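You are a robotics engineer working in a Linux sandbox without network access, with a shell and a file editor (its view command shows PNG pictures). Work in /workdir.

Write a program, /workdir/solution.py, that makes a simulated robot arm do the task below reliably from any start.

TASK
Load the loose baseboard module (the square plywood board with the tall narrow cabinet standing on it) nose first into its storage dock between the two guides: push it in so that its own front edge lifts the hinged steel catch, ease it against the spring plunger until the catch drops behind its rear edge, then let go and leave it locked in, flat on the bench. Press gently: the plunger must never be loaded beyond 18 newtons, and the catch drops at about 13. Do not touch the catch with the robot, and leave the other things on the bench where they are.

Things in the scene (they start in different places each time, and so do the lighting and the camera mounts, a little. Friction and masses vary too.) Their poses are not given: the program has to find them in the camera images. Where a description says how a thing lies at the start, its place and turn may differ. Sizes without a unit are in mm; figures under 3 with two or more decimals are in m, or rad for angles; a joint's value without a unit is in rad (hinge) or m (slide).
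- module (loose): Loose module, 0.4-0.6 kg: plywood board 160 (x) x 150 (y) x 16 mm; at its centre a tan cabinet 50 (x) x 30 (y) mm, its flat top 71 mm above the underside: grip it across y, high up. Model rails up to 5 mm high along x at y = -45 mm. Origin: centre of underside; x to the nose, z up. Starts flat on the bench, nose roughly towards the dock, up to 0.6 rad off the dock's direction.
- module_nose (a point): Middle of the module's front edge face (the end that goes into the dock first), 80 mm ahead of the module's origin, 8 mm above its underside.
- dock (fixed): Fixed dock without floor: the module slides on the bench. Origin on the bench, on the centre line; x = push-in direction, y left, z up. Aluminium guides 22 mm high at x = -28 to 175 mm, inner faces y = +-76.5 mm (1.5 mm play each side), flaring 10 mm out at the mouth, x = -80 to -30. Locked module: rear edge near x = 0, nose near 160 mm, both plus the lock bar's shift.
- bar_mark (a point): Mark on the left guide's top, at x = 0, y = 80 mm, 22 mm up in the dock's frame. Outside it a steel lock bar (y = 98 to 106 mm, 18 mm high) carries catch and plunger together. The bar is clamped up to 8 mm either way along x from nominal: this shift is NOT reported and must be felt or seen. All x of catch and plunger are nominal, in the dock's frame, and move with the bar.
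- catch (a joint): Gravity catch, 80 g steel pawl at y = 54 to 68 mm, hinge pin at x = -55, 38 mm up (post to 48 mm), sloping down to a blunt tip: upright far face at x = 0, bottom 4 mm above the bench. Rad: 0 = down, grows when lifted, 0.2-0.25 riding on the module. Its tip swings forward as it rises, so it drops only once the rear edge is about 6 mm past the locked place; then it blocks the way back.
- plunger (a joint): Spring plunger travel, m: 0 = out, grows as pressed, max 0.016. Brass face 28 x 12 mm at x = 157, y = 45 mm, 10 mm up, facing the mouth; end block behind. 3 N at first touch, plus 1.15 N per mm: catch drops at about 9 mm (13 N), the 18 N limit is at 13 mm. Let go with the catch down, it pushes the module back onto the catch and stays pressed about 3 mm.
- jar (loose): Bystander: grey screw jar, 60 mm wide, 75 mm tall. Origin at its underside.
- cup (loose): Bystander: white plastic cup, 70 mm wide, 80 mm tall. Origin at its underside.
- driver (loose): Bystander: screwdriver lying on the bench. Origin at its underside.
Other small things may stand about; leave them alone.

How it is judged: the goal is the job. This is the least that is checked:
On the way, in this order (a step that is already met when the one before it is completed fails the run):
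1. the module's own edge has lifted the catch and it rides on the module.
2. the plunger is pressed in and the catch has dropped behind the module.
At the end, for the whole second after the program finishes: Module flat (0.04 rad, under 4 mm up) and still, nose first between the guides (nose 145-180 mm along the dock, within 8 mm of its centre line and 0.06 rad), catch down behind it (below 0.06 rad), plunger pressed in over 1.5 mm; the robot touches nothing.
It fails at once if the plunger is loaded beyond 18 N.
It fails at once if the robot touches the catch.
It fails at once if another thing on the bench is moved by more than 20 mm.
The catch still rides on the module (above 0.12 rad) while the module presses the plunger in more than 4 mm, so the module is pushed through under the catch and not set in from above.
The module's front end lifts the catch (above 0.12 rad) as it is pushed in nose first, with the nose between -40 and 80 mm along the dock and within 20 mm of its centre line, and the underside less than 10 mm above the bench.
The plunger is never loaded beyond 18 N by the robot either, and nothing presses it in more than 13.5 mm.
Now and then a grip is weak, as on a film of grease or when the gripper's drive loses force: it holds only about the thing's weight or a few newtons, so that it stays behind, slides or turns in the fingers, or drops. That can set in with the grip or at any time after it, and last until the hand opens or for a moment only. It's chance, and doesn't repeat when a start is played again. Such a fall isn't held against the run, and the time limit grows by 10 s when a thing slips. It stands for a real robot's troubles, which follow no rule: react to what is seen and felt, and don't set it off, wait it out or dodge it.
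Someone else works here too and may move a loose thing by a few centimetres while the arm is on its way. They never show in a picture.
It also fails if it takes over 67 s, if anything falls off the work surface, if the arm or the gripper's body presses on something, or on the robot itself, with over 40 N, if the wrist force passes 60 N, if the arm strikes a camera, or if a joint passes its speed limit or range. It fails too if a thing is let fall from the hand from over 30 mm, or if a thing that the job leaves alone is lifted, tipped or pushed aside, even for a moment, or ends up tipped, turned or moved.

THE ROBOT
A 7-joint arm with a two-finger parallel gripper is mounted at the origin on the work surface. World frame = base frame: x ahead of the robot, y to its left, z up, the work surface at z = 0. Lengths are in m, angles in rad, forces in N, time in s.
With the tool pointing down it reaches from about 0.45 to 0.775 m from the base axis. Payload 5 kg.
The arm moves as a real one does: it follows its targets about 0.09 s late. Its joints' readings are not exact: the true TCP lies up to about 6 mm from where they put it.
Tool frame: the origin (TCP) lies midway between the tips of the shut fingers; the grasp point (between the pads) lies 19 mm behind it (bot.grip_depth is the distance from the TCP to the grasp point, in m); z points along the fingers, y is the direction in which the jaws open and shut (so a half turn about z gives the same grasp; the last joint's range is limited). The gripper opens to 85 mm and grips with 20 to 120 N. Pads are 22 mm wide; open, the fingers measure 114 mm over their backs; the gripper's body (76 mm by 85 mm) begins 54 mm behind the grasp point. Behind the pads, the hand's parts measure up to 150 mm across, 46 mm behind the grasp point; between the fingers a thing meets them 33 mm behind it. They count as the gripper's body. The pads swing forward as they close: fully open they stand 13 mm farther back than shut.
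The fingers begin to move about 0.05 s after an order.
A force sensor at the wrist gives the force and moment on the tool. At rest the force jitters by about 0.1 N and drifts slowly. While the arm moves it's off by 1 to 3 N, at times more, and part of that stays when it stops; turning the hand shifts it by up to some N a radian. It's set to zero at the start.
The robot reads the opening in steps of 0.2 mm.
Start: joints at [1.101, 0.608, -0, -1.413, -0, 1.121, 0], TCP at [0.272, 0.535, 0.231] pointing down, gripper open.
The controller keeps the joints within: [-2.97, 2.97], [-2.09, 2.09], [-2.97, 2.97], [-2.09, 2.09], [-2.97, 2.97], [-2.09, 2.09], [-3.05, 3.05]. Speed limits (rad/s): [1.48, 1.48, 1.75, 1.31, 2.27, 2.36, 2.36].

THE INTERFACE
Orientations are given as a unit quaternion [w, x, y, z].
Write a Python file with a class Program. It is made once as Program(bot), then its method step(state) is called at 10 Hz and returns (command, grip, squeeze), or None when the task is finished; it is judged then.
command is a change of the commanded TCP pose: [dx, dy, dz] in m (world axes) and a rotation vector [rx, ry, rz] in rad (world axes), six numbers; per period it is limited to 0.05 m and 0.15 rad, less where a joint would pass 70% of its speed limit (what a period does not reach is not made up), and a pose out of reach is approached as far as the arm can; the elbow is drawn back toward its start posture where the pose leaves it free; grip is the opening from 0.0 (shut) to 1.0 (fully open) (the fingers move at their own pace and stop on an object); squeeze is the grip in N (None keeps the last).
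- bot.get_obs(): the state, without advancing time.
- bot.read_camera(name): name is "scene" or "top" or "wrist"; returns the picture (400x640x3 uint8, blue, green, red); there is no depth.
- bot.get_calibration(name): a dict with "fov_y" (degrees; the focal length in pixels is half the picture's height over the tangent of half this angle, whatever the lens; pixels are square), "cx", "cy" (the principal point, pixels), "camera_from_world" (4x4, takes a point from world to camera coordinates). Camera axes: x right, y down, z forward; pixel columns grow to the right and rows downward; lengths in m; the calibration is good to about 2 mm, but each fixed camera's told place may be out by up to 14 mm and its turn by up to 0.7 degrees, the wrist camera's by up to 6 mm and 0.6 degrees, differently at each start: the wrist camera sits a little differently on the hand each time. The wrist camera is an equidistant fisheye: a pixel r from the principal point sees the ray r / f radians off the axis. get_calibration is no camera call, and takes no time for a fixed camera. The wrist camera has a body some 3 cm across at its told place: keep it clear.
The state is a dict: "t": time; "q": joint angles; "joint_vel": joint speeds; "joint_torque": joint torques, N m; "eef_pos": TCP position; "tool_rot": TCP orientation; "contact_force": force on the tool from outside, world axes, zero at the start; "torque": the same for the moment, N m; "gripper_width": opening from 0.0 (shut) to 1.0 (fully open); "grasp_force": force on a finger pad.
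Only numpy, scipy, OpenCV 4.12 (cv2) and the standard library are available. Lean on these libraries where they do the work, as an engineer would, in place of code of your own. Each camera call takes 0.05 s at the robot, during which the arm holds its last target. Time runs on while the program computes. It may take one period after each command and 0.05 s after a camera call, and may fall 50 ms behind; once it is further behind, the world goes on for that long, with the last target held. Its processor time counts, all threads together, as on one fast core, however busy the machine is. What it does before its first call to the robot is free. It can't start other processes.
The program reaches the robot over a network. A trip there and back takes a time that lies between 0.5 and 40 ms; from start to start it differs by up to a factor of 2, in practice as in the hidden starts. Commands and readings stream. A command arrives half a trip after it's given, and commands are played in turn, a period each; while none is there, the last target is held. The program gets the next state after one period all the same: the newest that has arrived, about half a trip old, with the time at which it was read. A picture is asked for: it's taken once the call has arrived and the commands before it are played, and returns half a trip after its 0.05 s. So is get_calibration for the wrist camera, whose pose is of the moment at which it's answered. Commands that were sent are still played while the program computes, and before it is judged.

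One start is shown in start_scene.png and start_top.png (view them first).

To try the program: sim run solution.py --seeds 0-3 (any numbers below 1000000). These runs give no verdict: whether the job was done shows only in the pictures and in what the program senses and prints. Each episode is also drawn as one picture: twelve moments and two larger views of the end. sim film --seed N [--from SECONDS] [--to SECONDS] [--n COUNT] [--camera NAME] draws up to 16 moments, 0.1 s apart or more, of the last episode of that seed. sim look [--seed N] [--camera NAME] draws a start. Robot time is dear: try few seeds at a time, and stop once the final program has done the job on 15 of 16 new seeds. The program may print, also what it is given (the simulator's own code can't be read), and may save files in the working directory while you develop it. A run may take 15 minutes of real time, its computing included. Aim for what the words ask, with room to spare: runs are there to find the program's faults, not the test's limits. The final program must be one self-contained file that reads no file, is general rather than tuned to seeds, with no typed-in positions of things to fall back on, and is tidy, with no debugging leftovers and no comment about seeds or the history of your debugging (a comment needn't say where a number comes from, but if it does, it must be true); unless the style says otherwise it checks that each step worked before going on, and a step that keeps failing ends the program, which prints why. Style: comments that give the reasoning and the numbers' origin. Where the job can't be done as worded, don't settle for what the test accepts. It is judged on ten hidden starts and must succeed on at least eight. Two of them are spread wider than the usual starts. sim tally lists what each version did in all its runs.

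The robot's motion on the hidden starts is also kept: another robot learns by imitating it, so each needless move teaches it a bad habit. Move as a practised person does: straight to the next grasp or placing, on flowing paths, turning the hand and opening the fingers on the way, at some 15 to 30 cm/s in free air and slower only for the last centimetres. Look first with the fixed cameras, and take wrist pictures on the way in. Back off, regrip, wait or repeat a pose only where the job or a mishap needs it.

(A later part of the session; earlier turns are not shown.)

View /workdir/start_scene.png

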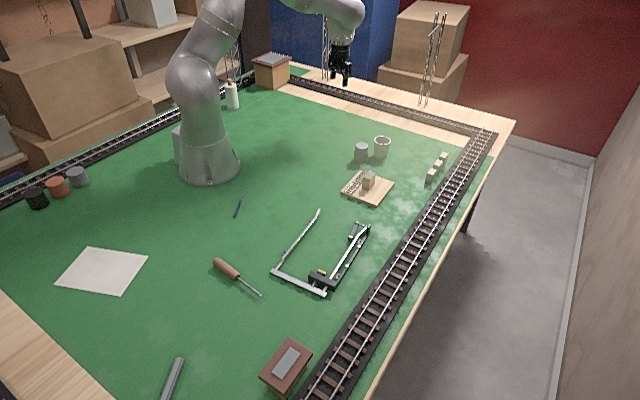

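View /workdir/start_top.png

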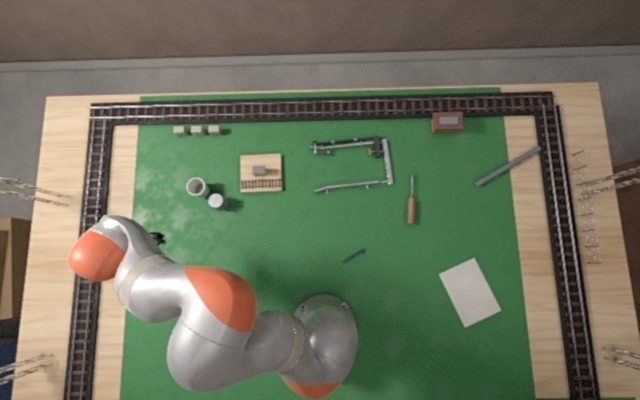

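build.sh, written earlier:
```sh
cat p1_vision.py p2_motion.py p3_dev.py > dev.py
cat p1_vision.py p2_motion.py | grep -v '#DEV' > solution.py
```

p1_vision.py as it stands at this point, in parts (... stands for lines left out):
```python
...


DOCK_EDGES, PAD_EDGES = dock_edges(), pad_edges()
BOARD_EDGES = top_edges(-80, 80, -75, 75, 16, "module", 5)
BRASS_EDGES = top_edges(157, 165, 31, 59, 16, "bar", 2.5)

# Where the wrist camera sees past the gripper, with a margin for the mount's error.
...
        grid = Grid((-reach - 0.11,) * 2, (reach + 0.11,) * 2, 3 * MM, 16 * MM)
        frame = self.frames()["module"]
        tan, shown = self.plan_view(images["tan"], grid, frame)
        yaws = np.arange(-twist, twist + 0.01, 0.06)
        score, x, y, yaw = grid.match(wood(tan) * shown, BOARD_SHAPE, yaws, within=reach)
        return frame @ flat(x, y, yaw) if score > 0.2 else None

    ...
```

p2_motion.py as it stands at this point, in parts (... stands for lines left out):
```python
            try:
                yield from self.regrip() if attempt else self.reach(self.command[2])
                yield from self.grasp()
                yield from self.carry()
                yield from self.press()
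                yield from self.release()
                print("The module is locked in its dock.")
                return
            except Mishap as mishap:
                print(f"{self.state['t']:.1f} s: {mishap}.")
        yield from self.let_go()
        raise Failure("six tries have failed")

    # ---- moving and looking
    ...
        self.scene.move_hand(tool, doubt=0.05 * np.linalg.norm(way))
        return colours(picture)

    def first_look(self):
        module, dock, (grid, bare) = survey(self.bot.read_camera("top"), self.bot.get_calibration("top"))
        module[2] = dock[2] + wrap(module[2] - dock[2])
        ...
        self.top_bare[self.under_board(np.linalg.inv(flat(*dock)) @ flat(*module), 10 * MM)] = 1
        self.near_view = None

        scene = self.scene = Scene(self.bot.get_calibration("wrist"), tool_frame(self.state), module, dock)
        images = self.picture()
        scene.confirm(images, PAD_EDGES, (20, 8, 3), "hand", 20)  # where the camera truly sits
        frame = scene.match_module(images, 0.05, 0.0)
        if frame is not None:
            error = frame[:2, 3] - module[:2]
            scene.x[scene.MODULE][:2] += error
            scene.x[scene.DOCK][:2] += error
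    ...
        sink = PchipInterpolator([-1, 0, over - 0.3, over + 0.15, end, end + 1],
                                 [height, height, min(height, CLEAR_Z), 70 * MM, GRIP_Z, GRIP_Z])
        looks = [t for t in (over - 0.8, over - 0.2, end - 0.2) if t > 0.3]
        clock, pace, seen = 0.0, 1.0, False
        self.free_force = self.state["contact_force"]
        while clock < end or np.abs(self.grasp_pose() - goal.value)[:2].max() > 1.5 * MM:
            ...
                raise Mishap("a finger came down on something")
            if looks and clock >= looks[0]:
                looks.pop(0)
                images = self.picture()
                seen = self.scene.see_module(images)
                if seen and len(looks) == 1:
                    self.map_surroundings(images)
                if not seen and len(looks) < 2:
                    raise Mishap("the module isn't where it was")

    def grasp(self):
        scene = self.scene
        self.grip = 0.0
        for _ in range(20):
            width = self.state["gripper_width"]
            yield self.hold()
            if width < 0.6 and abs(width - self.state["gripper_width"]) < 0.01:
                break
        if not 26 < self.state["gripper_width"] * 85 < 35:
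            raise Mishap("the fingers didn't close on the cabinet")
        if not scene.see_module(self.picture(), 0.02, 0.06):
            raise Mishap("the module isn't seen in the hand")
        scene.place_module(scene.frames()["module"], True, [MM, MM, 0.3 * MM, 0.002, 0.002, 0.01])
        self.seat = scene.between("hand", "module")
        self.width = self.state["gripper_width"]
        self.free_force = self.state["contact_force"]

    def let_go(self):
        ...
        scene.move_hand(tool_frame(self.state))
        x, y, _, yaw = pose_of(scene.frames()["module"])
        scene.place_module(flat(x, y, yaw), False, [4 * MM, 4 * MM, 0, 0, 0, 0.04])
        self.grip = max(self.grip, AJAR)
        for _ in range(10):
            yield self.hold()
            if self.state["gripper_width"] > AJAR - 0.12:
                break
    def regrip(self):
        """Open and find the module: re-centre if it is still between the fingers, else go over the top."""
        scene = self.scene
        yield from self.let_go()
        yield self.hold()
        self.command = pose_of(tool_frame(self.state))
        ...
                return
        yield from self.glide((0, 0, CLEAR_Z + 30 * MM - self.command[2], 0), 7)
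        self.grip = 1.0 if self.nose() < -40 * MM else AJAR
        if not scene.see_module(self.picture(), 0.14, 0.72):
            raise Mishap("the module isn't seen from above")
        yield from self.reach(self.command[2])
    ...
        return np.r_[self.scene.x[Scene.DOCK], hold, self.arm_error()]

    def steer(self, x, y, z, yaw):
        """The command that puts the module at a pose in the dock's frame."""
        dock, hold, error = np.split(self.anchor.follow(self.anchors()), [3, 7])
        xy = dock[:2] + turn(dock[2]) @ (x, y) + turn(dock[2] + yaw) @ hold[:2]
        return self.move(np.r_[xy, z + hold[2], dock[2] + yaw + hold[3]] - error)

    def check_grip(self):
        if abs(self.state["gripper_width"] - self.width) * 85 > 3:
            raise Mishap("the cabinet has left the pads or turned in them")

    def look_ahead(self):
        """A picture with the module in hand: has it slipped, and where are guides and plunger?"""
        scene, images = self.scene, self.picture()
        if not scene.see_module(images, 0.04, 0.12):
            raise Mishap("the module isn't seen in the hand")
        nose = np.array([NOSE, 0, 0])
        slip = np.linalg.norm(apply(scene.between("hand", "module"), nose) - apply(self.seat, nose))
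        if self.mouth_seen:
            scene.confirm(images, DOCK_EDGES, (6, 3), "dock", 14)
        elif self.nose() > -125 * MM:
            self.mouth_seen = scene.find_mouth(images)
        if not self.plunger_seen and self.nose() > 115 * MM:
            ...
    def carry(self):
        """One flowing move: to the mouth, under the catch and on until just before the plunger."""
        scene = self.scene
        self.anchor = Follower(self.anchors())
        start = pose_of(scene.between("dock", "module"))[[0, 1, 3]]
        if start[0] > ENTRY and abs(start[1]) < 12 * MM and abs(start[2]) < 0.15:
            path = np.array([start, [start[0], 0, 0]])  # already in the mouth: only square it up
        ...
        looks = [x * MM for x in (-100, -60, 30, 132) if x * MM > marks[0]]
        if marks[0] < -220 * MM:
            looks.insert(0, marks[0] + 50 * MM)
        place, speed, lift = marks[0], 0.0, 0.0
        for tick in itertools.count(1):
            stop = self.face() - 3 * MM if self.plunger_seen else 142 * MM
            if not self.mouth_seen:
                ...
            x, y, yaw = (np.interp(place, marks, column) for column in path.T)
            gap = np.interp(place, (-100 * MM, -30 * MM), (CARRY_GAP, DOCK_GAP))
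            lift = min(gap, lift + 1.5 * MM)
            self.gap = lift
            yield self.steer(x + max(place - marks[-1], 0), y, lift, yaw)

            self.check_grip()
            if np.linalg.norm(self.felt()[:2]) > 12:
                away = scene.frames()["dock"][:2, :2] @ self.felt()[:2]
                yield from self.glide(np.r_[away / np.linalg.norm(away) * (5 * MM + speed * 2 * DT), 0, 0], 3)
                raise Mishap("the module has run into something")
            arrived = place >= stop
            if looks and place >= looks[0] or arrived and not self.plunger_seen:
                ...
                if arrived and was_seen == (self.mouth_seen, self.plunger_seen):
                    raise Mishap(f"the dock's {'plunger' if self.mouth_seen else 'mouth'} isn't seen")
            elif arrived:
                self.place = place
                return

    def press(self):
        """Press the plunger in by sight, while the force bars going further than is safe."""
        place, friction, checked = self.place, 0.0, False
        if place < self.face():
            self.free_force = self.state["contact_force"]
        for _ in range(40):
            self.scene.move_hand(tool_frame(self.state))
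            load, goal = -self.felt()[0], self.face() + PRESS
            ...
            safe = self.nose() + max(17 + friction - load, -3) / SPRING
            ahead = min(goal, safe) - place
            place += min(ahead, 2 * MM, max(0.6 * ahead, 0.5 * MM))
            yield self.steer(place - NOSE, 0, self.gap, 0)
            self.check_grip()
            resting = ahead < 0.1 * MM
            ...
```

```bash
cd /workdir; python3 - <<'E'
s=open('p1_vision.py').read()
s=s.replace('''BOARD_EDGES = top_edges(-80, 80, -75, 75, 16, "module", 5)
''','''# The stretch of the nose that meets the brass is left out: the two are of much the same colour.
BOARD_EDGES = [row for row in top_edges(-80, 80, -75, 75, 16, "module", 4)
               if not (row[2][0] > 0 and 25 * MM < row[0][1] < 65 * MM)]
''')
s=s.replace('''        yaws = np.arange(-twist, twist + 0.01, 0.06)
''','''        along, across, _ = apply(np.linalg.inv(self.frames()["dock"]) @ frame, grid.points).transpose(2, 0, 1)
        shown &= (along < 140 * MM) | (np.abs(across - 45 * MM) > 19 * MM)  # not the brass
        yaws = np.arange(-twist, twist + 0.01, 0.06)
''')
open('p1_vision.py','w').write(s)

s=open('p2_motion.py').read()
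def rep(a,b):
    global s
    assert a in s,a
    s=s.replace(a,b)
rep('''    def first_look(self):''','''    def look(self, reach, twist):
        """Find the module in a new picture, and keep track of the dock. Returns the picture, or None."""
        images = self.picture()
        if not self.scene.see_module(images, reach, twist):
            return None
        if self.mouth_seen:
            self.scene.confirm(images, DOCK_EDGES, (6, 3), "dock", 14)
        return images

    def first_look(self):''')
rep('''                images = self.picture()
                seen = self.scene.see_module(images)
                if seen and len(looks) == 1:
                    self.map_surroundings(images)
                if not seen and len(looks) < 2:
                    raise Mishap("the module isn't where it was")
''','''                images = self.look(0.06, 0.24)
                if images is None and len(looks) < 2:
                    raise Mishap("the module isn't where it was")
                if len(looks) == 1:
                    self.map_surroundings(images)
                if not looks and np.linalg.norm(self.grasp_pose() - aim) < 4 * MM:
                    self.grip = 0.0  # the fingers need longer to close than the arm to settle
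''')
rep("clock, pace, seen = 0.0, 1.0, False","clock, pace = 0.0, 1.0")
rep('''            yield self.hold()
            if width < 0.6''','''            if width > 0.42:
                self.free_force = self.state["contact_force"]
            yield self.hold()
            if width < 0.42''')
rep("if not scene.see_module(self.picture(), 0.02, 0.06):","if self.look(0.02, 0.06) is None:")
rep('''        self.width = self.state["gripper_width"]
        self.free_force = self.state["contact_force"]
''','''        self.width = self.state["gripper_width"]
''')
rep('''        yield from self.let_go()
        yield self.hold()
        self.command = pose_of(tool_frame(self.state))
        if scene.see_module(self.picture(), 0.06, 0.42):''','''        yield self.hold()  # the arm comes to rest first
        yield from self.let_go()
        if self.look(0.06, 0.42) is not None:''')
rep("if not scene.see_module(self.picture(), 0.14, 0.72):","if self.look(0.14, 0.72) is None:")
rep('''        scene = self.scene
        yield self.hold()  #''','''        yield self.hold()  #''')
rep("self.grip = max(self.grip, AJAR)","self.grip = max(AJAR, self.grip)")
rep('''            raise Mishap("the cabinet has left the pads or turned in them")
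''','''            raise Mishap("the cabinet has left the pads or turned in them")
        if self.state["grasp_force"] < 0.5 * SQUEEZE:
            raise Mishap("the grip has gone weak")
''')
rep('''        scene, images = self.scene, self.picture()
        if not scene.see_module(images, 0.04, 0.12):''','''        scene, images = self.scene, self.look(0.04, 0.12)
        if images is None:''')
rep('''        if self.mouth_seen:
            scene.confirm(images, DOCK_EDGES, (6, 3), "dock", 14)
        elif self.nose() > -125 * MM:''','''        if not self.mouth_seen and self.nose() > -125 * MM:''')
rep('''        """The command that puts the module at a pose in the dock's frame."""
''','''        """The command that puts the module at a pose in the dock's frame."""
        # The arm gives only 1 mm to 35 N, so if the board bears on the bench, the hand rises.
        self.relief = min(self.relief + max(self.felt()[2] - 2, 0) * 0.01 * MM, 3 * MM)
''')
rep("z + hold[2]","z + hold[2] + self.relief")
rep("        self.anchor = Follower(self.anchors())\n","        self.anchor, self.relief = Follower(self.anchors()), 0.0\n")
rep('''            self.gap = lift
            yield self.steer(x + max(place - marks[-1], 0), y, lift, yaw)
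''','''            trail.append(self.command)
            yield self.steer(x + max(place - marks[-1], 0), y, lift, yaw)
            forces.append(self.state["contact_force"])
''')
rep("place, speed, lift = marks[0], 0.0, 0.0\n","place, speed, lift, trail, forces = marks[0], 0.0, 0.0, [], []\n")
rep('''                away = scene.frames()["dock"][:2, :2] @ self.felt()[:2]
                yield from self.glide(np.r_[away / np.linalg.norm(away) * (5 * MM + speed * 2 * DT), 0, 0], 3)
''','''                yield self.move(trail[-3:][0])  # the arm is two periods behind, and met it before that
''')
rep('''                self.place = place
                return

    def press(self):''','''                if place < self.face() - MM:  # the sensor's zero wanders with the arm's motion
                    self.free_force = np.r_[np.mean(forces[-3:], axis=0)[:2], self.free_force[2]]
                return max(place, marks[-1])

    def press(self, place):''')
rep('''        place, friction, checked = self.place, 0.0, False
        if place < self.face():
            self.free_force = self.state["contact_force"]
''','''        friction, checked = 0.0, False
''')
rep("0, self.gap, 0)","0, DOCK_GAP, 0)")
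rep('''                yield from self.carry()
                yield from self.press()''','''                nose = yield from self.carry()
                yield from self.press(nose)''')
rep('''        scene = self.scene
        yield from self.let_go()
        yield from self.glide((0, 0, CLEAR_Z''','''        yield from self.let_go()
        yield from self.glide((0, 0, CLEAR_Z''')
rep('''        images = self.picture()
        if not scene.see_module(images, 0.03, 0.0):
            raise Mishap("the module isn't seen in the dock")
        scene.confirm(images, DOCK_EDGES, (6, 3), "dock", 14)
''','''        if self.look(0.03, 0.0) is None:
            raise Mishap("the module isn't seen in the dock")
''')
rep("range(6)","range(8)");rep("six tries","eight tries")
open('p2_motion.py','w').write(s)
E
sh build.sh; sim run dev.py --seeds 1-2; python3 tr.py last 7 20
```

```text
seed 1: stopped at 58.11 s: the program stopped with an error, or used up its computing time (58.11 s, 0.19 s of it while the program computed)
  peaks (forces smoothed over 0.04 s; joint_speed as a share of its limit): {'wrist_N': 16.15, 'joint_speed': 0.37}
  printed:
    pic  0.34 mod[-215.7   47.5  0.0 -315.0] trav -362.7 slip 0.0 F [0. 0. 0.] inhand [-193.9  382.9  231.3] hand 32/32
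    pic  2.31 mod[-210.8   46.7  0.0 -319.8] trav -357.7 slip 0.0 F [ 5.1  1.6 -0.5] inhand [115.7   0.3 153.1] module 114/114
    pic  2.98 mod[-208.8   47.5 -0.0 -322.8] trav -355.6 slip 0.0 F [ 0.  -0.  -2.7] inhand [  5.   -5.8 110. ] module 83/83
    pic  3.65 mod[-207.4   47.7  0.0 -320.6] trav -354.3 slip 0.0 F [-1.3 -0.3 -3.2] inhand [-0.4 -0.6 49.9] module 67/67
    path gap0 110 min 24 len 0.118 start [-0.287  0.047 -0.319]
    pic  4.32 mod[-207.0   47.4  0.0 -319.2] trav -353.9 slip 0.0 F [0.7 0.5 6.2] inhand [-0.1 -0.1 36.1] module 65/65
    4.5 s: the grip has gone weak.
    pic  4.89 mod[-199.1   43.2  0.0 -316.1] trav -346.1 slip 0.0 F [-0.2  0.2 -0. ] inhand [-1.  -0.2 39.1] module 65/65
    path gap0 102 min 24 len 0.109 start [-0.279  0.043 -0.316]
    pic  5.66 mod[-198.8   43.2  0.0 -315.5] trav -345.8 slip 0.0 F [ 0.1 -1.6  8.6] inhand [-0.1 -0.2 36.2] module 65/65
    pic  6.83 mod[-115.1   -5.0  3.0   18.4] trav -273.0 slip 0.1 F [ 2.2 -0.4 -4.8] inhand [-0.2 -0.2 36.2] module 65/65 mouth 11.5 2.5 dock 27/29
    pic  7.49 mod[ -60.2   -0.2  1.8    1.3] trav -217.2 slip 0.1 F [ 2.7 -0.  -4.2] inhand [-0.2 -0.1 36.2] module 62/65 dock 66/73
    pic  8.17 mod[  22.9    0.3  0.7   -4.0] trav -133.9 slip 0.4 F [ 5.4  0.1 -5. ] inhand [-0.2 -0.1 36.3] module 54/65 dock 92/96
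    pic  9.13 mod[ 128.5    0.1  0.8   -1.7] trav  -25.6 slip 0.5 F [ 1.9 -0.4 -4.6] inhand [-0.2 -0.2 36.4] module 65/65 dock 81/81 bar 26/28
    pic 10.20 mod[ 159.7   -0.1  0.9    2.2] trav    5.4 slip 0.7 F [-8.1  0.2 -3.2] inhand [-0.2 -0.2 36.4] module 65/65 dock 60/62
    pic 10.78 mod[ 163.8   -0.1  0.9    2.9] trav    9.5 slip 0.8 F [-13.4  -0.   -2.6] inhand [-0.3 -0.2 36.4] module 65/65 dock 58/59
    pic 10.94 mod[ 163.8   -0.1  1.0    2.3] trav    9.5 slip 0.8 F [-13.6   0.2  -2.3] inhand [-0.3 -0.2 36.4] module 65/65 dock 58/59
    pic 11.11 mod[ 163.8   -0.0  1.0    2.2] trav    9.6 slip 0.9 F [-13.8   0.9  -2.5] inhand [-0.3 -0.2 36.4] module 65/65 dock 58/59
    pic 11.28 mod[ 163.9    0.0  1.0    1.7] trav    9.7 slip 0.9 F [-13.4   1.2  -2.7] inhand [-0.2 -0.2 36.4] module 65/65 dock 58/59
    pic 11.45 mod[ 164.0    0.1  0.9    0.8] trav    9.8 slip 0.9 F [-13.5   1.7  -3. ] inhand [-0.2 -0.2 36.5] module 65/65 dock 58/59
    pic 11.62 mod[ 164.0    0.1  1.0    1.3] trav    9.8 slip 0.8 F [-13.4   2.   -3.6] inhand [-0.2 -0.2 36.5] module 65/65 dock 58/59
    pic 11.79 mod[ 164.0    0.1  1.0    1.0] trav    9.8 slip 0.9 F [-13.2   2.3  -3.6] inhand [-0.2 -0.2 36.5] module 65/65 dock 58/59
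    pic 11.96 mod[ 164.0    0.1  1.0    0.8] trav    9.8 slip 0.8 F [-13.2   2.3  -3.4] inhand [-0.1 -0.2 36.5] module 65/65 dock 58/59
    pic 12.12 mod[ 164.0    0.1  1.1    1.1] trav    9.8 slip 0.9 F [-13.    2.7  -3.7] inhand [-0.1 -0.2 36.5] module 65/65 dock 58/59
    pic 12.30 mod[ 164.1    0.1  1.0    1.2] trav    9.8 slip 0.9 F [-13.5   2.5  -3.1] inhand [-0.1 -0.2 36.4] module 65/65 dock 58/59
    pic 12.47 mod[ 164.1    0.1  1.1    1.5] trav    9.8 slip 0.9 F [-13.1   2.6  -2.9] inhand [-0.1 -0.2 36.4] module 65/65 dock 58/59
    pic 12.63 mod[ 164.1    0.1  1.1    1.3] trav    9.8 slip 0.9 F [-13.2   2.5  -2.6] inhand [-0.  -0.2 36.4] module 65/65 dock 58/59
    pic 12.81 mod[ 164.1    0.2  1.1    0.9] trav    9.8 slip 0.9 F [-13.4   2.6  -2.6] inhand [-0.  -0.2 36.4] module 65/65 dock 58/59
    pic 12.97 mod[ 164.1    0.1  1.1    1.3] trav    9.8 slip 0.9 F [-13.    2.7  -2.6] inhand [ 0.  -0.2 36.4] module 65/65 dock 59/60
    pic 13.14 mod[ 164.1    0.1  1.1    1.4] trav    9.8 slip 0.9 F [-13.2   2.5  -1.8] inhand [ 0.1 -0.2 36.4] module 65/65 dock 59/60
    pic 13.31 mod[ 164.0    0.1  1.1    1.5] trav    9.8 slip 0.8 F [-13.2   2.6  -1.7] inhand [ 0.1 -0.2 36.4] module 65/65 dock 59/60
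    pic 13.48 mod[ 164.1    0.2  1.1    1.5] trav    9.8 slip 0.8 F [-13.1   2.5  -1.7] inhand [ 0.1 -0.2 36.5] module 65/65 dock 59/60
    pic 13.65 mod[ 164.1    0.2  1.1    1.4] trav    9.8 slip 0.8 F [-13.3   2.8  -1.6] inhand [ 0.2 -0.2 36.4] module 65/65 dock 60/60
    pic 13.82 mod[ 164.0    0.2  1.1    1.3] trav    9.8 slip 0.9 F [-12.3   3.1  -3.3] inhand [ 0.1 -0.3 36.4] module 65/65 dock 60/60
    pic 13.99 mod[ 164.0    0.0  1.0    0.9] trav    9.8 slip 0.9 F [-13.3   2.5  -3.1] inhand [ 0.1 -0.3 36.4] module 65/65 dock 59/60
    pic 14.16 mod[ 164.0    0.0  1.0    1.1] trav    9.8 slip 0.9 F [-13.5   2.1  -2.9] inhand [ 0.1 -0.3 36.4] module 65/65 dock 59/60
    pic 14.32 mod[ 164.0    0.1  1.0    1.1] trav    9.8 slip 0.9 F [-13.5   2.2  -2.9] inhand [ 0.2 -0.3 36.5] module 65/65 dock 59/60
    pic 14.50 mod[ 164.1    0.1  1.0    1.2] trav    9.8 slip 0.9 F [-13.5   2.1  -3.3] inhand [ 0.2 -0.3 36.5] module 65/65 dock 59/60
    pic 14.67 mod[ 164.0    0.1  1.1    1.2] trav    9.8 slip 0.9 F [-13.2   2.3  -3. ] inhand [ 0.2 -0.3 36.4] module 65/65 dock 59/60
    pic 14.83 mod[ 164.1    0.0  1.0    1.2] trav    9.8 slip 1.0 F [-13.3   2.   -3.3] inhand [ 0.3 -0.3 36.4] module 65/65 dock 59/60
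    pic 15.01 mod[ 164.1    0.1  1.0    0.6] trav    9.8 slip 1.0 F [-13.1   2.   -3.3] inhand [ 0.3 -0.3 36.5] module 65/65 dock 58/59
    pic 15.18 mod[ 164.0    0.1  1.0    0.9] trav    9.8 slip 1.0 F [-13.2   2.1  -3.2] inhand [ 0.3 -0.3 36.5] module 65/65 dock 59/60
    pic 15.34 mod[ 164.0    0.1  1.0    1.1] trav    9.8 slip 1.0 F [-13.1   2.4  -3.5] inhand [ 0.3 -0.3 36.5] module 65/65 dock 58/59
    pic 15.52 mod[ 164.1    0.1  1.0    1.1] trav    9.8 slip 1.0 F [-13.1   2.3  -3.2] inhand [ 0.3 -0.4 36.5] module 65/65 dock 58/59
    pic 15.68 mod[ 164.0    0.1  1.1    1.2] trav    9.8 slip 1.0 F [-13.3   2.2  -3.1] inhand [ 0.3 -0.4 36.5] module 65/65 dock 58/59
    15.8 s: the plunger won't go in far enough.
    pic 15.85 mod[ 164.0    0.1  1.1    0.9] trav    9.8 slip 1.0 F [-13.3   2.3  -2.7] inhand [ 0.3 -0.4 36.5] module 65/65 dock 59/60
    pic 16.23 mod[ 139.7    0.2 -0.0   -7.4] trav  -14.3 slip 1.0 F [ 0.  -0.1  0.1] inhand [-25.4  -0.4  38.1] module 48/51 dock 58/58
    pic 17.19 mod[ 139.9   -0.5 -0.0   -0.0] trav  -14.4 slip 1.0 F [-0.3 -0.8  7.2] inhand [ 0.4  0.1 36.5] module 61/65 dock 72/73
    pic 18.16 mod[ 159.1   -0.2  0.5    2.5] trav    4.7 slip 0.5 F [ 1.7  3.6 -6.6] inhand [ 0.2  0.1 36.7] module 64/64 dock 62/62
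    pic 18.52 mod[ 158.2   -0.1  0.8    8.7] trav    3.6 slip 2.1 F [-9.7 -1.5  0.7] inhand [-1.3  0.2 36.9] module 64/64 dock 61/61
    pic 19.20 mod[ 162.8    0.4  1.1    3.4] trav    8.5 slip 2.7 F [-15.6   2.6   0.2] inhand [-1.7  0.  36.9] module 64/64 dock 59/60
    pic 19.57 mod[ 163.8    0.4  1.2    2.8] trav    9.6 slip 2.9 F [-16.7   4.2   0.1] inhand [-1.8  0.  36.9] module 64/64 dock 57/57
    pic 19.73 mod[ 163.9    0.4  1.2    2.1] trav    9.7 slip 3.0 F [-16.8   4.2   0.3] inhand [-1.8  0.  36.8] module 64/64 dock 57/57
    pic 19.91 mod[ 164.0    0.4  1.3    1.6] trav    9.8 slip 3.0 F [-16.7   4.5   0.3] inhand [-1.8  0.  36.8] module 64/64 dock 57/57
    pic 20.07 mod[ 164.0    0.3  1.3    1.7] trav    9.8 slip 3.0 F [-17.1   4.5   1.2] inhand [-1.8  0.1 36.7] module 64/64 dock 57/57
    pic 20.24 mod[ 164.0    0.3  1.3    1.6] trav    9.9 slip 3.1 F [-17.2   4.1   1.6] inhand [-1.8  0.1 36.7] module 64/64 dock 57/57
    pic 20.42 mod[ 164.0    0.3  1.4    2.0] trav    9.9 slip 3.1 F [-17.6   4.2   2.4] inhand [-1.8  0.1 36.7] module 64/64 dock 57/57
    pic 20.58 mod[ 164.0    0.3  1.4    2.0] trav    9.9 slip 3.0 F [-17.6   3.6   3.3] inhand [-1.8  0.1 36.6] module 64/64 dock 57/57
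    pic 20.75 mod[ 164.1    0.3  1.4    1.8] trav    9.9 slip 3.0 F [-17.3   3.8   3.6] inhand [-1.7  0.1 36.6] module 64/64 dock 56/57
    pic 20.93 mod[ 164.1    0.4  1.4    1.8] trav    9.9 slip 3.0 F [-17.5   3.7   4.3] inhand [-1.7  0.1 36.5] module 64/64 dock 55/57
    pic 21.09 mod[ 164.1    0.4  1.4    1.6] trav   10.0 slip 2.9 F [-17.5   3.8   4.3] inhand [-1.7  0.1 36.5] module 64/64 dock 56/57
    pic 21.26 mod[ 164.1    0.4  1.4    1.5] trav    9.9 slip 2.9 F [-17.2   3.9   4.4] inhand [-1.7  0.1 36.6] module 64/64 dock 57/57
    pic 21.43 mod[ 164.1    0.4  1.4    1.6] trav   10.0 slip 2.9 F [-17.1   3.6   4.3] inhand [-1.7  0.1 36.6] module 64/64 dock 57/57
    pic 21.60 mod[ 164.1    0.4  1.4    1.3] trav   10.0 slip 2.9 F [-16.6   3.8   3.6] inhand [-1.7  0.1 36.6] module 64/64 dock 57/57
    pic 21.77 mod[ 164.1    0.4  1.4    1.6] trav   10.0 slip 3.0 F [-16.4   3.9   3.7] inhand [-1.7  0.1 36.6] module 64/64 dock 57/57
    pic 21.94 mod[ 164.1    0.4  1.4    1.9] trav   10.0 slip 3.0 F [-15.7   3.9   3.1] inhand [-1.7  0.2 36.6] module 64/64 dock 57/57
    pic 22.11 mod[ 164.2    0.4  1.4    1.4] trav   10.0 slip 2.9 F [-15.9   4.1   2.7] inhand [-1.7  0.2 36.6] module 64/64 dock 58/58
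    pic 22.27 mod[ 164.2    0.4  1.4    1.2] trav   10.1 slip 3.0 F [-15.2   4.4   2.7] inhand [-1.7  0.1 36.6] module 64/64 dock 59/59
    pic 22.44 mod[ 164.2    0.4  1.4    1.4] trav   10.1 slip 2.9 F [-15.    4.6   2.2] inhand [-1.7  0.2 36.6] module 64/64 dock 58/58
    pic 22.62 mod[ 164.2    0.4  1.4    1.3] trav   10.1 slip 3.0 F [-14.9   4.5   2. ] inhand [-1.7  0.2 36.6] module 64/64 dock 58/58
    pic 22.78 mod[ 164.2    0.4  1.4    1.2] trav   10.1 slip 3.0 F [-14.7   4.5   2.1] inhand [-1.7  0.2 36.6] module 64/64 dock 59/59
    pic 22.95 mod[ 164.2    0.4  1.4    1.4] trav   10.1 slip 3.0 F [-14.8   4.9   2. ] inhand [-1.7  0.2 36.6] module 64/64 dock 59/59
    pic 23.12 mod[ 164.2    0.4  1.4    1.1] trav   10.1 slip 3.0 F [-14.7   4.8   2.1] inhand [-1.7  0.2 36.6] module 64/64 dock 59/59
    pic 23.29 mod[ 164.2    0.4  1.4    1.7] trav   10.0 slip 3.0 F [-14.6   5.    2. ] inhand [-1.7  0.2 36.6] module 64/64 dock 59/59
    23.5 s: the plunger won't go in far enough.
    pic 23.46 mod[ 164.2    0.4  1.4    1.5] trav   10.0 slip 3.0 F [-14.9   4.8   2. ] inhand [-1.7  0.2 36.6] module 64/64 dock 59/59
    pic 23.83 mod[ 143.8    0.6 -0.0  -16.7] trav   -9.8 slip 3.0 F [-2.3  0.4  0.5] inhand [-23.3  -0.   38.4] module 50/53 dock 57/57
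    pic 24.80 mod[ 144.1   -0.5 -0.0  -10.0] trav   -9.8 slip 3.0 F [-0.6  0.6  8.3] inhand [ 0.6  0.1 36.5] module 53/64 dock 68/72
    pic 25.67 mod[ 159.7   -0.3  0.5    0.8] trav    5.4 slip 0.4 F [-7.1 -0.4 -3.6] inhand [ 0.4  0.3 36.7] module 64/64 dock 62/62
    pic 26.24 mod[ 163.8   -0.4  0.8    1.8] trav    9.5 slip 0.7 F [-12.2  -1.4  -4.4] inhand [ 0.3  0.4 36.7] module 64/64 dock 60/60
    pic 26.41 mod[ 163.8   -0.3  0.9    1.4] trav    9.5 slip 0.8 F [-12.3  -1.6  -4.6] inhand [ 0.2  0.3 36.6] module 64/64 dock 60/60
    pic 26.57 mod[ 163.9   -0.3  0.9    1.4] trav    9.6 slip 0.8 F [-12.3  -1.5  -4.4] inhand [ 0.2  0.3 36.6] module 64/64 dock 60/60
    pic 26.75 mod[ 163.9   -0.3  0.9    2.1] trav    9.6 slip 0.8 F [-12.4  -1.4  -4.4] inhand [ 0.2  0.3 36.6] module 64/64 dock 60/60
    pic 26.92 mod[ 164.0   -0.3  1.0    1.7] trav    9.7 slip 0.8 F [-12.5  -1.1  -4.2] inhand [ 0.3  0.3 36.5] module 64/64 dock 60/60
    pic 27.08 mod[ 164.0   -0.2  1.0    1.5] trav    9.7 slip 0.8 F [-12.3  -0.7  -4.1] inhand [ 0.3  0.3 36.5] module 64/64 dock 60/60
    pic 27.26 mod[ 164.0   -0.2  1.0    1.7] trav    9.7 slip 0.8 F [-12.4  -0.7  -4. ] inhand [ 0.3  0.3 36.5] module 64/64 dock 60/60
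    pic 27.43 mod[ 164.0   -0.2  1.0    1.7] trav    9.8 slip 0.8 F [-12.7  -0.2  -3.6] inhand [ 0.3  0.3 36.4] module 64/64 dock 60/60
    pic 27.59 mod[ 164.0   -0.2  0.9    1.6] trav    9.8 slip 0.8 F [-12.5  -0.4  -3.7] inhand [ 0.3  0.3 36.5] module 64/64 dock 59/60
    pic 27.76 mod[ 164.1   -0.2  0.9    0.9] trav    9.9 slip 0.7 F [-12.5  -0.6  -3.3] inhand [ 0.4  0.3 36.5] module 64/64 dock 60/60
    pic 27.93 mod[ 164.1   -0.1  1.0    0.8] trav    9.9 slip 0.7 F [-12.7  -0.2  -3.5] inhand [ 0.4  0.2 36.5] module 64/64 dock 60/60
    pic 28.10 mod[ 164.1   -0.2  1.0    1.4] trav    9.8 slip 0.7 F [-12.5  -0.1  -3.4] inhand [ 0.4  0.2 36.5] module 64/64 dock 60/60
    pic 28.27 mod[ 164.1   -0.1  1.0    1.0] trav    9.8 slip 0.7 F [-12.5  -0.2  -3.3] inhand [ 0.4  0.2 36.4] module 64/64 dock 60/60
    pic 28.44 mod[ 164.1   -0.1  1.0    0.8] trav    9.8 slip 0.7 F [-12.3   0.2  -3.2] inhand [ 0.5  0.2 36.4] module 64/64 dock 60/60
    pic 28.61 mod[ 164.1   -0.1  1.0    1.3] trav    9.9 slip 0.7 F [-12.2   0.   -2.9] inhand [ 0.5  0.2 36.4] module 64/64 dock 59/60
    pic 28.77 mod[ 164.1   -0.1  1.0    0.9] trav    9.9 slip 0.7 F [-12.2  -0.2  -3.1] inhand [ 0.5  0.2 36.4] module 64/64 dock 60/60
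    pic 28.95 mod[ 164.1   -0.1  1.0    0.7] trav    9.9 slip 0.6 F [-12.5   0.3  -2.9] inhand [ 0.5  0.2 36.4] module 64/64 dock 59/60
    pic 29.12 mod[ 164.1   -0.0  1.0    0.6] trav    9.9 slip 0.6 F [-12.5   0.4  -3. ] inhand [ 0.5  0.1 36.4] module 64/64 dock 60/60
    pic 29.28 mod[ 164.1   -0.0  1.0    1.1] trav    9.8 slip 0.7 F [-12.5   0.7  -3.1] inhand [ 0.5  0.1 36.4] module 64/64 dock 60/60
    pic 29.46 mod[ 164.1   -0.0  1.0    1.0] trav    9.8 slip 0.7 F [-12.3   0.8  -2.8] inhand [ 0.6  0.1 36.4] module 64/64 dock 60/60
    pic 29.62 mod[ 164.1   -0.0  1.0    1.4] trav    9.8 slip 0.7 F [-12.5   0.6  -2.9] inhand [ 0.6  0.1 36.4] module 64/64 dock 60/60
    pic 29.79 mod[ 164.1   -0.0  1.0    1.6] trav    9.8 slip 0.7 F [-12.6   0.8  -2.6] inhand [ 0.6  0.1 36.4] module 64/64 dock 59/60
    pic 29.97 mod[ 164.1    0.0  1.0    0.9] trav    9.8 slip 0.7 F [-12.6   0.8  -2.3] inhand [ 0.6  0.1 36.4] module 64/64 dock 59/60
    pic 30.13 mod[ 164.1    0.0  1.1    0.8] trav    9.9 slip 0.7 F [-12.5   0.9  -2.6] inhand [ 0.6  0.1 36.4] module 64/64 dock 60/60
    pic 30.30 mod[ 164.1    0.1  1.1    0.9] trav    9.8 slip 0.7 F [-12.6   1.   -2.2] inhand [ 0.6  0.  36.4] module 64/64 dock 60/60
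    pic 30.48 mod[ 164.1    0.1  1.1    0.7] trav    9.9 slip 0.7 F [-12.9   1.1  -1.9] inhand [ 0.7 -0.  36.3] module 64/64 dock 60/60
    pic 30.64 mod[ 164.1    0.1  1.0    1.3] trav    9.9 slip 0.7 F [-12.5   0.9  -2. ] inhand [ 0.7  0.  36.4] module 64/64 dock 60/60
    pic 30.81 mod[ 164.1    0.1  1.1    1.0] trav    9.9 slip 0.7 F [-12.6   1.2  -2. ] inhand [ 0.7 -0.  36.3] module 64/64 dock 60/60
    pic 30.98 mod[ 164.1    0.1  1.1    1.1] trav    9.9 slip 0.7 F [-12.7   1.4  -2.2] inhand [ 0.7 -0.  36.3] module 64/64 dock 60/60
    pic 31.15 mod[ 164.1    0.1  1.0    0.7] trav    9.8 slip 0.8 F [-12.8   1.2  -3.2] inhand [ 0.7 -0.1 36.4] module 64/64 dock 60/60
    31.3 s: the plunger won't go in far enough.
    pic 31.32 mod[ 164.1    0.0  1.0    1.2] trav    9.8 slip 0.8 F [-12.7   1.5  -3. ] inhand [ 0.7 -0.1 36.4] module 64/64 dock 60/60
< truncated lines 116-359 >
....4  1.4 37.3] module 64/64 dock 53/57
    pic 36.26 mod[ 167.6    0.4  1.0   12.9] trav    8.9 slip 2.4 F [-10.6  -3.5  -4.6] inhand [-0.5  1.4 37.4] module 64/64 dock 54/58
    pic 36.44 mod[ 167.7    0.3  1.2    8.2] trav    9.3 slip 2.5 F [-10.5  -4.3  -5. ] inhand [-0.6  1.4 37.4] module 64/64 dock 53/57
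    pic 36.62 mod[ 167.9    0.3  1.4    5.6] trav    9.6 slip 2.6 F [-10.7  -3.7  -5.2] inhand [-0.6  1.4 37.3] module 64/64 dock 53/57
    pic 36.81 mod[ 167.8    0.3  1.5    4.1] trav    9.6 slip 2.7 F [-11.3  -3.5  -4.5] inhand [-0.6  1.4 37.2] module 64/64 dock 53/57
    pic 36.98 mod[ 167.8    0.3  1.6    2.3] trav    9.7 slip 2.7 F [-11.3  -3.5  -3.9] inhand [-0.6  1.4 37.1] module 64/64 dock 53/57
    pic 37.17 mod[ 167.9    0.3  1.6    1.8] trav    9.8 slip 2.8 F [-11.9  -3.7  -2.9] inhand [-0.6  1.4 37. ] module 64/64 dock 53/57
    pic 37.35 mod[ 167.9    0.3  1.6    1.5] trav    9.9 slip 2.8 F [-12.2  -4.2  -1.2] inhand [-0.6  1.4 36.9] module 64/64 dock 53/57
    pic 37.52 mod[ 168.0    0.4  1.7    1.0] trav   10.0 slip 2.7 F [-12.4  -4.4  -0.1] inhand [-0.6  1.3 36.8] module 64/64 dock 53/57
    pic 37.70 mod[ 167.9    0.4  1.7    1.3] trav    9.9 slip 2.7 F [-13.   -5.1   1.5] inhand [-0.5  1.3 36.7] module 64/64 dock 53/57
    pic 37.88 mod[ 168.0    0.4  1.7    1.1] trav   10.0 slip 2.7 F [-13.2  -5.2   2.7] inhand [-0.5  1.3 36.6] module 64/64 dock 53/57
    pic 38.07 mod[ 168.0    0.4  1.7    1.0] trav   10.0 slip 2.7 F [-13.2  -5.6   3.9] inhand [-0.5  1.3 36.6] module 64/64 dock 53/57
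    pic 38.24 mod[ 167.9    0.4  1.6    1.4] trav   10.0 slip 2.7 F [-13.6  -6.    4.6] inhand [-0.5  1.3 36.6] module 64/64 dock 53/57
    pic 38.42 mod[ 168.0    0.4  1.6    1.2] trav   10.0 slip 2.7 F [-13.6  -5.8   4.9] inhand [-0.4  1.3 36.5] module 64/64 dock 53/57
    pic 38.61 mod[ 168.0    0.4  1.6    1.5] trav   10.0 slip 2.7 F [-13.4  -5.9   4.8] inhand [-0.4  1.3 36.5] module 64/64 dock 53/57
    pic 38.78 mod[ 168.0    0.4  1.6    1.0] trav   10.0 slip 2.7 F [-13.   -5.6   4.6] inhand [-0.4  1.3 36.5] module 64/64 dock 53/57
    pic 38.96 mod[ 168.0    0.4  1.6    1.2] trav   10.0 slip 2.6 F [-12.7  -5.3   4. ] inhand [-0.4  1.3 36.5] module 64/64 dock 53/57
    pic 39.14 mod[ 168.0    0.5  1.7    1.2] trav   10.0 slip 2.7 F [-12.5  -5.4   3.8] inhand [-0.5  1.3 36.5] module 64/64 dock 53/57
    pic 39.33 mod[ 168.0    0.4  1.7    1.2] trav   10.0 slip 2.7 F [-12.3  -5.    3.6] inhand [-0.5  1.3 36.5] module 64/64 dock 53/57
    pic 39.50 mod[ 168.0    0.5  1.7    0.6] trav   10.1 slip 2.7 F [-12.2  -5.1   3.6] inhand [-0.5  1.3 36.5] module 64/64 dock 53/57
    pic 39.68 mod[ 168.0    0.4  1.7    1.4] trav   10.1 slip 2.7 F [-12.   -4.9   3.3] inhand [-0.5  1.3 36.5] module 64/64 dock 53/57
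    pic 39.87 mod[ 168.0    0.5  1.7    1.1] trav   10.1 slip 2.7 F [-11.7  -4.8   3.1] inhand [-0.4  1.3 36.5] module 64/64 dock 53/57
    pic 40.04 mod[ 168.0    0.5  1.7    1.3] trav   10.1 slip 2.7 F [-11.7  -4.9   3. ] inhand [-0.5  1.3 36.5] module 64/64 dock 53/57
    pic 40.22 mod[ 168.1    0.5  1.7    0.9] trav   10.1 slip 2.7 F [-11.8  -4.7   3. ] inhand [-0.4  1.3 36.5] module 64/64 dock 53/57
    pic 40.40 mod[ 168.1    0.5  1.7    1.1] trav   10.1 slip 2.7 F [-11.6  -3.9   2.9] inhand [-0.5  1.3 36.5] module 64/64 dock 53/57
    pic 40.58 mod[ 168.1    0.5  1.7    0.8] trav   10.1 slip 2.7 F [-11.1  -4.3   2.6] inhand [-0.5  1.3 36.5] module 64/64 dock 53/57
    pic 40.76 mod[ 168.0    0.5  1.7    1.1] trav   10.1 slip 2.7 F [-11.6  -4.2   2.4] inhand [-0.5  1.3 36.5] module 64/64 dock 53/57
    pic 40.94 mod[ 168.0    0.5  1.7    1.4] trav   10.0 slip 2.7 F [-11.1  -3.9   2. ] inhand [-0.5  1.3 36.5] module 64/64 dock 53/57
    41.1 s: the plunger won't go in far enough.
    pic 41.12 mod[ 168.1    0.5  1.7    0.8] trav   10.1 slip 2.7 F [-11.7  -3.8   2.2] inhand [-0.5  1.3 36.5] module 64/64 dock 53/57
    pic 41.51 mod[ 153.2   -1.0 -0.0    9.4] trav   -5.4 slip 2.7 F [ 1.4 -6.7  0.1] inhand [-16.7   2.5  38.4] module 45/56 dock 51/55
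    pic 42.38 mod[ 153.5   -1.3 -0.0    2.5] trav   -4.8 slip 2.7 F [-0.2 20.4  9.1] inhand [ 0.9  1.3 37.1] module 64/65 dock 60/66
    pic 43.27 mod[ 163.3    0.1  0.7   18.6] trav    4.4 slip 2.1 F [-14.   -2.5  -1.2] inhand [-0.3  1.2 37.4] module 63/64 dock 55/59
    pic 43.45 mod[ 163.4    0.1  0.9   15.8] trav    4.7 slip 2.5 F [-10.6  -2.   -6.3] inhand [-0.5  1.2 37.3] module 64/64 dock 55/59
    pic 44.02 mod[ 167.8    0.4  1.4   11.5] trav    9.3 slip 3.4 F [-13.5  -1.5  -5.6] inhand [-0.7  1.1 37.2] module 64/64 dock 53/57
    pic 44.21 mod[ 167.9    0.4  1.5    9.2] trav    9.5 slip 3.5 F [-13.6  -1.9  -5. ] inhand [-0.7  1.1 37.1] module 64/64 dock 53/57
    pic 44.39 mod[ 167.9    0.3  1.6    6.1] trav    9.7 slip 3.5 F [-14.2  -1.7  -4.1] inhand [-0.7  1.1 37. ] module 64/64 dock 53/57
    pic 44.58 mod[ 168.0    0.4  1.6    4.7] trav    9.8 slip 3.6 F [-14.2  -1.8  -3. ] inhand [-0.6  1.1 36.9] module 64/64 dock 53/57
    pic 44.75 mod[ 168.1    0.4  1.6    3.3] trav   10.0 slip 3.6 F [-14.7  -1.4  -2. ] inhand [-0.6  1.  36.8] module 64/64 dock 53/57
    pic 44.93 mod[ 168.2    0.4  1.6    3.6] trav   10.1 slip 3.6 F [-14.1  -1.   -1.6] inhand [-0.5  1.1 36.8] module 64/64 dock 53/57
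    pic 45.12 mod[ 168.3    0.4  1.5    3.5] trav   10.2 slip 3.6 F [-14.2  -0.9  -1. ] inhand [-0.5  1.1 36.8] module 64/64 dock 53/57
    pic 45.29 mod[ 168.2    0.4  1.6    2.1] trav   10.2 slip 3.6 F [-13.9  -1.3  -0.9] inhand [-0.5  1.1 36.7] module 64/64 dock 53/57
    pic 45.48 mod[ 168.0    0.4  1.5    1.7] trav   10.0 slip 3.5 F [-13.7  -1.6  -0.5] inhand [-0.5  1.1 36.7] module 64/64 dock 53/57
    pic 45.66 mod[ 168.1    0.4  1.5    1.6] trav   10.1 slip 3.5 F [-13.6  -1.4   0.3] inhand [-0.4  1.1 36.7] module 64/64 dock 53/57
    pic 45.84 mod[ 168.1    0.4  1.5    1.4] trav   10.1 slip 3.5 F [-13.7  -1.5   0.5] inhand [-0.4  1.1 36.7] module 64/64 dock 53/57
    pic 46.02 mod[ 168.1    0.5  1.5    1.3] trav   10.1 slip 3.5 F [-13.7  -1.6   0.9] inhand [-0.4  1.1 36.7] module 64/64 dock 53/57
    pic 46.20 mod[ 168.1    0.5  1.5    1.6] trav   10.1 slip 3.4 F [-13.8  -1.4   0.9] inhand [-0.4  1.1 36.7] module 64/64 dock 53/57
    pic 46.38 mod[ 168.1    0.5  1.4    0.6] trav   10.2 slip 3.4 F [-13.8  -1.4   1.1] inhand [-0.4  1.1 36.8] module 64/64 dock 53/57
    pic 46.56 mod[ 168.1    0.5  1.4    1.4] trav   10.1 slip 3.5 F [-13.6  -1.6   0.8] inhand [-0.4  1.1 36.7] module 64/64 dock 53/57
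    pic 46.74 mod[ 168.1    0.5  1.4    0.8] trav   10.2 slip 3.4 F [-13.7  -1.5   0.5] inhand [-0.3  1.1 36.8] module 64/64 dock 53/57
    pic 46.92 mod[ 168.1    0.5  1.4    1.6] trav   10.1 slip 3.5 F [-13.5  -1.3   0.7] inhand [-0.3  1.1 36.8] module 64/64 dock 53/57
    pic 47.11 mod[ 168.2    0.5  1.3    1.1] trav   10.2 slip 3.4 F [-13.6  -1.2   0.4] inhand [-0.3  1.2 36.9] module 64/64 dock 53/57
    pic 47.28 mod[ 168.2    0.5  1.4    1.0] trav   10.2 slip 3.4 F [-13.3  -1.3  -0.2] inhand [-0.3  1.1 36.8] module 64/64 dock 53/57
    pic 47.47 mod[ 168.2    0.4  1.4    1.1] trav   10.2 slip 3.4 F [-13.3  -1.1  -0.2] inhand [-0.3  1.2 36.9] module 64/64 dock 53/57
    pic 47.65 mod[ 168.1    0.4  1.4    1.8] trav   10.1 slip 3.4 F [-13.2  -1.4  -0.2] inhand [-0.3  1.2 36.8] module 64/64 dock 53/57
    pic 47.83 mod[ 168.1    0.4  1.4    1.2] trav   10.1 slip 3.4 F [-12.9  -1.3  -0.2] inhand [-0.4  1.2 36.8] module 64/64 dock 53/57
    pic 48.00 mod[ 168.1    0.5  1.4    1.3] trav   10.1 slip 3.5 F [-13.4  -1.3  -0.2] inhand [-0.3  1.2 36.8] module 64/64 dock 53/57
    pic 48.18 mod[ 168.1    0.5  1.4    0.8] trav   10.1 slip 3.4 F [-13.6  -0.9   0.2] inhand [-0.3  1.2 36.8] module 64/64 dock 53/57
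    pic 48.37 mod[ 168.1    0.4  1.5    1.8] trav   10.1 slip 3.4 F [-14.   -0.9   0.1] inhand [-0.3  1.2 36.8] module 64/64 dock 53/57
    pic 48.54 mod[ 168.1    0.5  1.4    1.0] trav   10.2 slip 3.4 F [-13.5  -1.1   0.2] inhand [-0.3  1.2 36.8] module 64/64 dock 53/57
    pic 48.73 mod[ 168.2    0.5  1.4    1.0] trav   10.2 slip 3.4 F [-13.7  -1.1  -0. ] inhand [-0.3  1.1 36.8] module 64/64 dock 53/57
    pic 48.91 mod[ 168.1    0.5  1.4    1.5] trav   10.1 slip 3.4 F [-13.5  -1.1   0.4] inhand [-0.3  1.2 36.8] module 64/64 dock 53/57
    49.1 s: the plunger won't go in far enough.
    pic 49.08 mod[ 168.2    0.5  1.4    0.8] trav   10.2 slip 3.4 F [-13.3  -1.2   0.2] inhand [-0.3  1.1 36.8] module 64/64 dock 53/57
    pic 49.46 mod[ 154.6   -0.6 -0.0    7.1] trav   -3.8 slip 3.4 F [-1.7 -5.5 -0.1] inhand [-15.1   2.   38.4] module 46/57 dock 52/56
    pic 50.34 mod[ 154.3   -1.3 -0.0    3.3] trav   -4.0 slip 3.4 F [-0.4 18.6  8.7] inhand [ 0.3  1.4 37. ] module 64/65 dock 60/64
    pic 51.23 mod[ 164.4   -0.6  0.9    3.5] trav    6.1 slip 0.2 F [-7.1 -4.8 -1. ] inhand [ 0.1  1.5 36.9] module 63/65 dock 55/59
    pic 51.80 mod[ 168.1   -0.4  1.0    1.8] trav    9.9 slip 0.3 F [-11.9  -7.3  -4.1] inhand [ 0.1  1.6 37. ] module 63/65 dock 52/56
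    pic 51.98 mod[ 165.0    0.0  0.6    3.9] trav    6.7 slip 3.6 F [-8.8 -7.2 -1.7] inhand [-3.1  1.4 37.6] module 62/63 dock 52/56
    pic 52.17 mod[ 165.7    0.0  0.6    3.0] trav    7.4 slip 3.7 F [-10.1  -5.3  -3.5] inhand [-3.2  1.4 37.7] module 61/63 dock 52/56
    52.3 s: the module has slipped 4 mm in the fingers.
    pic 52.34 mod[ 165.9   -0.0  0.6    4.4] trav    7.6 slip 4.1 F [-9.8 -4.4 -6.2] inhand [-3.5  1.4 37.8] module 62/63 dock 51/55Traceback (most recent call last):
      File "/workdir/dev.py", line 841, in step
        pickle.dump(dict(log=s.log, pics=s.pics, room=s.free_room(), lens=s.scene.lens), open(name, 'wb')); print(name, 'bar', s.scene.x[21].round(4), 'q7max', max(l['q'][6] for l in s.log).round(2), 'q4min', min(l['q'][3] for l in s.log).round(2))
        ~~~~~~~~~~~^^^^^^^^^^^^^^^^^^^^^^^^^^^^^^^^^^^^^^^^^^^^^^^^^^^^^^^^^^^^^^^^^^^^^^^^^^^^^^^^^^^^^^^
    OSError: [Errno 27] File too large
    
    pic 52.72 mod[ 156.2   -1.4 -0.0   23.4] trav   -3.0 slip 4.1 F [ 0.8 -5.9 -0. ] inhand [-14.9   2.9  39.1] module 44/58 dock 50/54
    pic 53.60 mod[ 156.2   -1.3 -0.0    3.1] trav   -2.1 slip 4.1 F [-0.9 17.9  4.6] inhand [ 0.9  1.4 37.4] module 64/65 dock 60/64
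    pic 54.18 mod[ 162.7   -0.9  0.9    4.7] trav    4.4 slip 0.3 F [ -5.6 -18.8 -10. ] inhand [ 0.7  1.6 37.3] module 65/65 dock 56/60
    pic 54.76 mod[ 168.2   -0.6  1.0    2.3] trav   10.0 slip 0.4 F [-12.  -21.1  -8.3] inhand [ 0.6  1.6 37.3] module 65/65 dock 52/56
    pic 54.94 mod[ 168.2   -0.6  1.0    2.0] trav   10.1 slip 0.4 F [-11.9 -21.   -8.5] inhand [ 0.6  1.6 37.3] module 65/65 dock 52/56
    pic 55.12 mod[ 168.3   -0.5  1.1    1.5] trav   10.1 slip 0.4 F [-11.9 -21.4  -8.7] inhand [ 0.6  1.6 37.3] module 65/65 dock 52/56
    pic 55.30 mod[ 168.2   -0.5  1.1    1.2] trav   10.1 slip 0.4 F [-12.  -21.6  -8.7] inhand [ 0.6  1.7 37.2] module 65/65 dock 52/56
    pic 55.48 mod[ 168.1   -0.5  1.1    0.8] trav   10.0 slip 0.4 F [-11.8 -21.3  -8.3] inhand [ 0.6  1.7 37.2] module 65/65 dock 52/56
    pic 55.66 mod[ 168.0   -0.5  1.2    0.8] trav    9.9 slip 0.5 F [-11.9 -21.3  -8. ] inhand [ 0.6  1.7 37.1] module 65/65 dock 52/56
    pic 55.84 mod[ 168.0   -0.5  1.2    1.1] trav    9.9 slip 0.5 F [-12.4 -20.5  -7.9] inhand [ 0.6  1.7 37.2] module 65/65 dock 52/56
    pic 56.02 mod[ 168.0   -0.4  1.2    0.5] trav    9.9 slip 0.6 F [-11.8 -20.6  -8. ] inhand [ 0.5  1.6 37.1] module 65/65 dock 52/56
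    pic 56.20 mod[ 168.1   -0.5  1.1    1.5] trav    9.9 slip 0.6 F [-12.3 -20.6  -7.9] inhand [ 0.5  1.7 37.1] module 65/65 dock 53/57
    pic 56.38 mod[ 168.1   -0.4  1.1    0.9] trav   10.0 slip 0.5 F [-12.3 -20.3  -7.9] inhand [ 0.6  1.7 37.1] module 65/65 dock 53/57
    pic 56.57 mod[ 168.1   -0.4  1.0    0.4] trav   10.0 slip 0.6 F [-12.2 -20.5  -7.9] inhand [ 0.5  1.7 37.1] module 65/65 dock 53/57
    pic 56.74 mod[ 168.0   -0.3  1.1    0.8] trav    9.9 slip 0.6 F [-12.1 -20.7  -8.4] inhand [ 0.5  1.7 37.1] module 65/65 dock 53/57
    pic 56.92 mod[ 168.1   -0.4  1.0    1.3] trav   10.0 slip 0.6 F [-12.  -20.2  -8. ] inhand [ 0.5  1.7 37.1] module 64/65 dock 53/57
    pic 57.11 mod[ 168.1   -0.4  1.1    0.9] trav   10.0 slip 0.6 F [-12.2 -20.   -8.3] inhand [ 0.6  1.7 37.1] module 64/65 dock 53/57
    pic 57.28 mod[ 168.1   -0.3  1.1    0.4] trav   10.0 slip 0.6 F [-11.8 -20.2  -8.2] inhand [ 0.5  1.7 37.1] module 64/65 dock 53/57
    pic 57.47 mod[ 168.0   -0.3  1.1    1.0] trav    9.9 slip 0.6 F [-12.2 -20.1  -8.3] inhand [ 0.5  1.7 37.1] module 64/65 dock 53/57
    pic 57.65 mod[ 168.0   -0.3  1.1    0.6] trav   10.0 slip 0.6 F [-12.2 -20.2  -8.4] inhand [ 0.5  1.7 37.1] module 64/65 dock 53/57
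    pic 57.83 mod[ 168.0   -0.3  1.1    0.7] trav   10.0 slip 0.6 F [-12.1 -19.9  -8.3] inhand [ 0.5  1.7 37.1] module 65/65 dock 53/57
    pic 58.01 mod[ 168.1   -0.3  1.1    1.1] trav   10.0 slip 0.6 F [-12.1 -20.3  -8.2] inhand [ 0.5  1.7 37.1] module 64/65 dock 53/57
    pic 58.19 mod[ 168.1   -0.3  1.1    0.2] trav   10.0 slip 0.6 F [-12.3 -20.1  -8.2] inhand [ 0.5  1.7 37.1] module 65/65 dock 53/57
    pic 58.38 mod[ 168.1   -0.3  1.1    0.9] trav   10.0 slip 0.6 F [-12. -20.  -8.] inhand [ 0.6  1.7 37.1] module 64/65 dock 53/57
    pic 58.55 mod[ 168.1   -0.3  1.1    0.4] trav   10.0 slip 0.6 F [-12.2 -20.1  -8.1] inhand [ 0.5  1.6 37.1] module 64/65 dock 53/57
    pic 58.73 mod[ 168.1   -0.3  1.0    0.9] trav   10.0 slip 0.6 F [-12.1 -20.2  -8.1] inhand [ 0.5  1.7 37.1] module 65/65 dock 53/57
    pic 58.92 mod[ 168.1   -0.3  1.1    0.8] trav   10.0 slip 0.6 F [-12.3 -20.   -8.4] inhand [ 0.5  1.6 37.1] module 64/65 dock 53/57
    pic 59.10 mod[ 168.1   -0.3  1.1    0.6] trav   10.0 slip 0.6 F [-12.  -19.7  -8. ] inhand [ 0.5  1.7 37.1] module 64/65 dock 53/57
    pic 59.27 mod[ 168.1   -0.3  1.1    0.9] trav   10.0 slip 0.6 F [-12.  -19.7  -8.3] inhand [ 0.5  1.6 37.1] module 64/65 dock 53/57
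    pic 59.46 mod[ 168.0   -0.3  1.1    1.0] trav   10.0 slip 0.6 F [-12.  -19.5  -8.1] inhand [ 0.5  1.7 37.1] module 64/65 dock 53/57
    pic 59.64 mod[ 168.1   -0.3  1.2    0.4] trav   10.0 slip 0.6 F [-12.1 -19.7  -7.9] inhand [ 0.5  1.6 37.1] module 64/65 dock 53/57
    pic 59.82 mod[ 168.1   -0.3  1.1    0.7] trav   10.0 slip 0.6 F [-12.3 -19.7  -8.2] inhand [ 0.5  1.7 37.1] module 65/65 dock 53/57
    pic 60.00 mod[ 168.1   -0.3  1.1    1.0] trav   10.0 slip 0.6 F [-12.3 -19.6  -8. ] inhand [ 0.6  1.7 37.1] module 64/65 dock 53/57
    pic 60.18 mod[ 168.1   -0.3  1.1    0.8] trav   10.0 slip 0.6 F [-12.3 -19.6  -7.8] inhand [ 0.5  1.7 37.1] module 65/65 dock 53/57
    60.4 s: the plunger won't go in far enough.
    pic 60.37 mod[ 168.1   -0.2  0.0    0.5] trav    9.9 slip 0.6 F [-12.1 -20.   -7.8] inhand [ 0.6  1.6 38.2] module 64/65 dock 53/57
    Stopped: eight tries have failed.
seed 1 drawn, picture: /workdir/pics/film_20_1.png
seed 2 drawn, picture: /workdir/pics/film_20_2.png
2 run
Traceback (most recent call last):
  File "/workdir/tr.py", line 3, in <module>
    d=pickle.load(open(f,'rb'));L=d['log'];np.set_printoptions(precision=1,suppress=True,linewidth=200,floatmode='fixed')
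_pickle.UnpicklingError: pickle data was truncated
```

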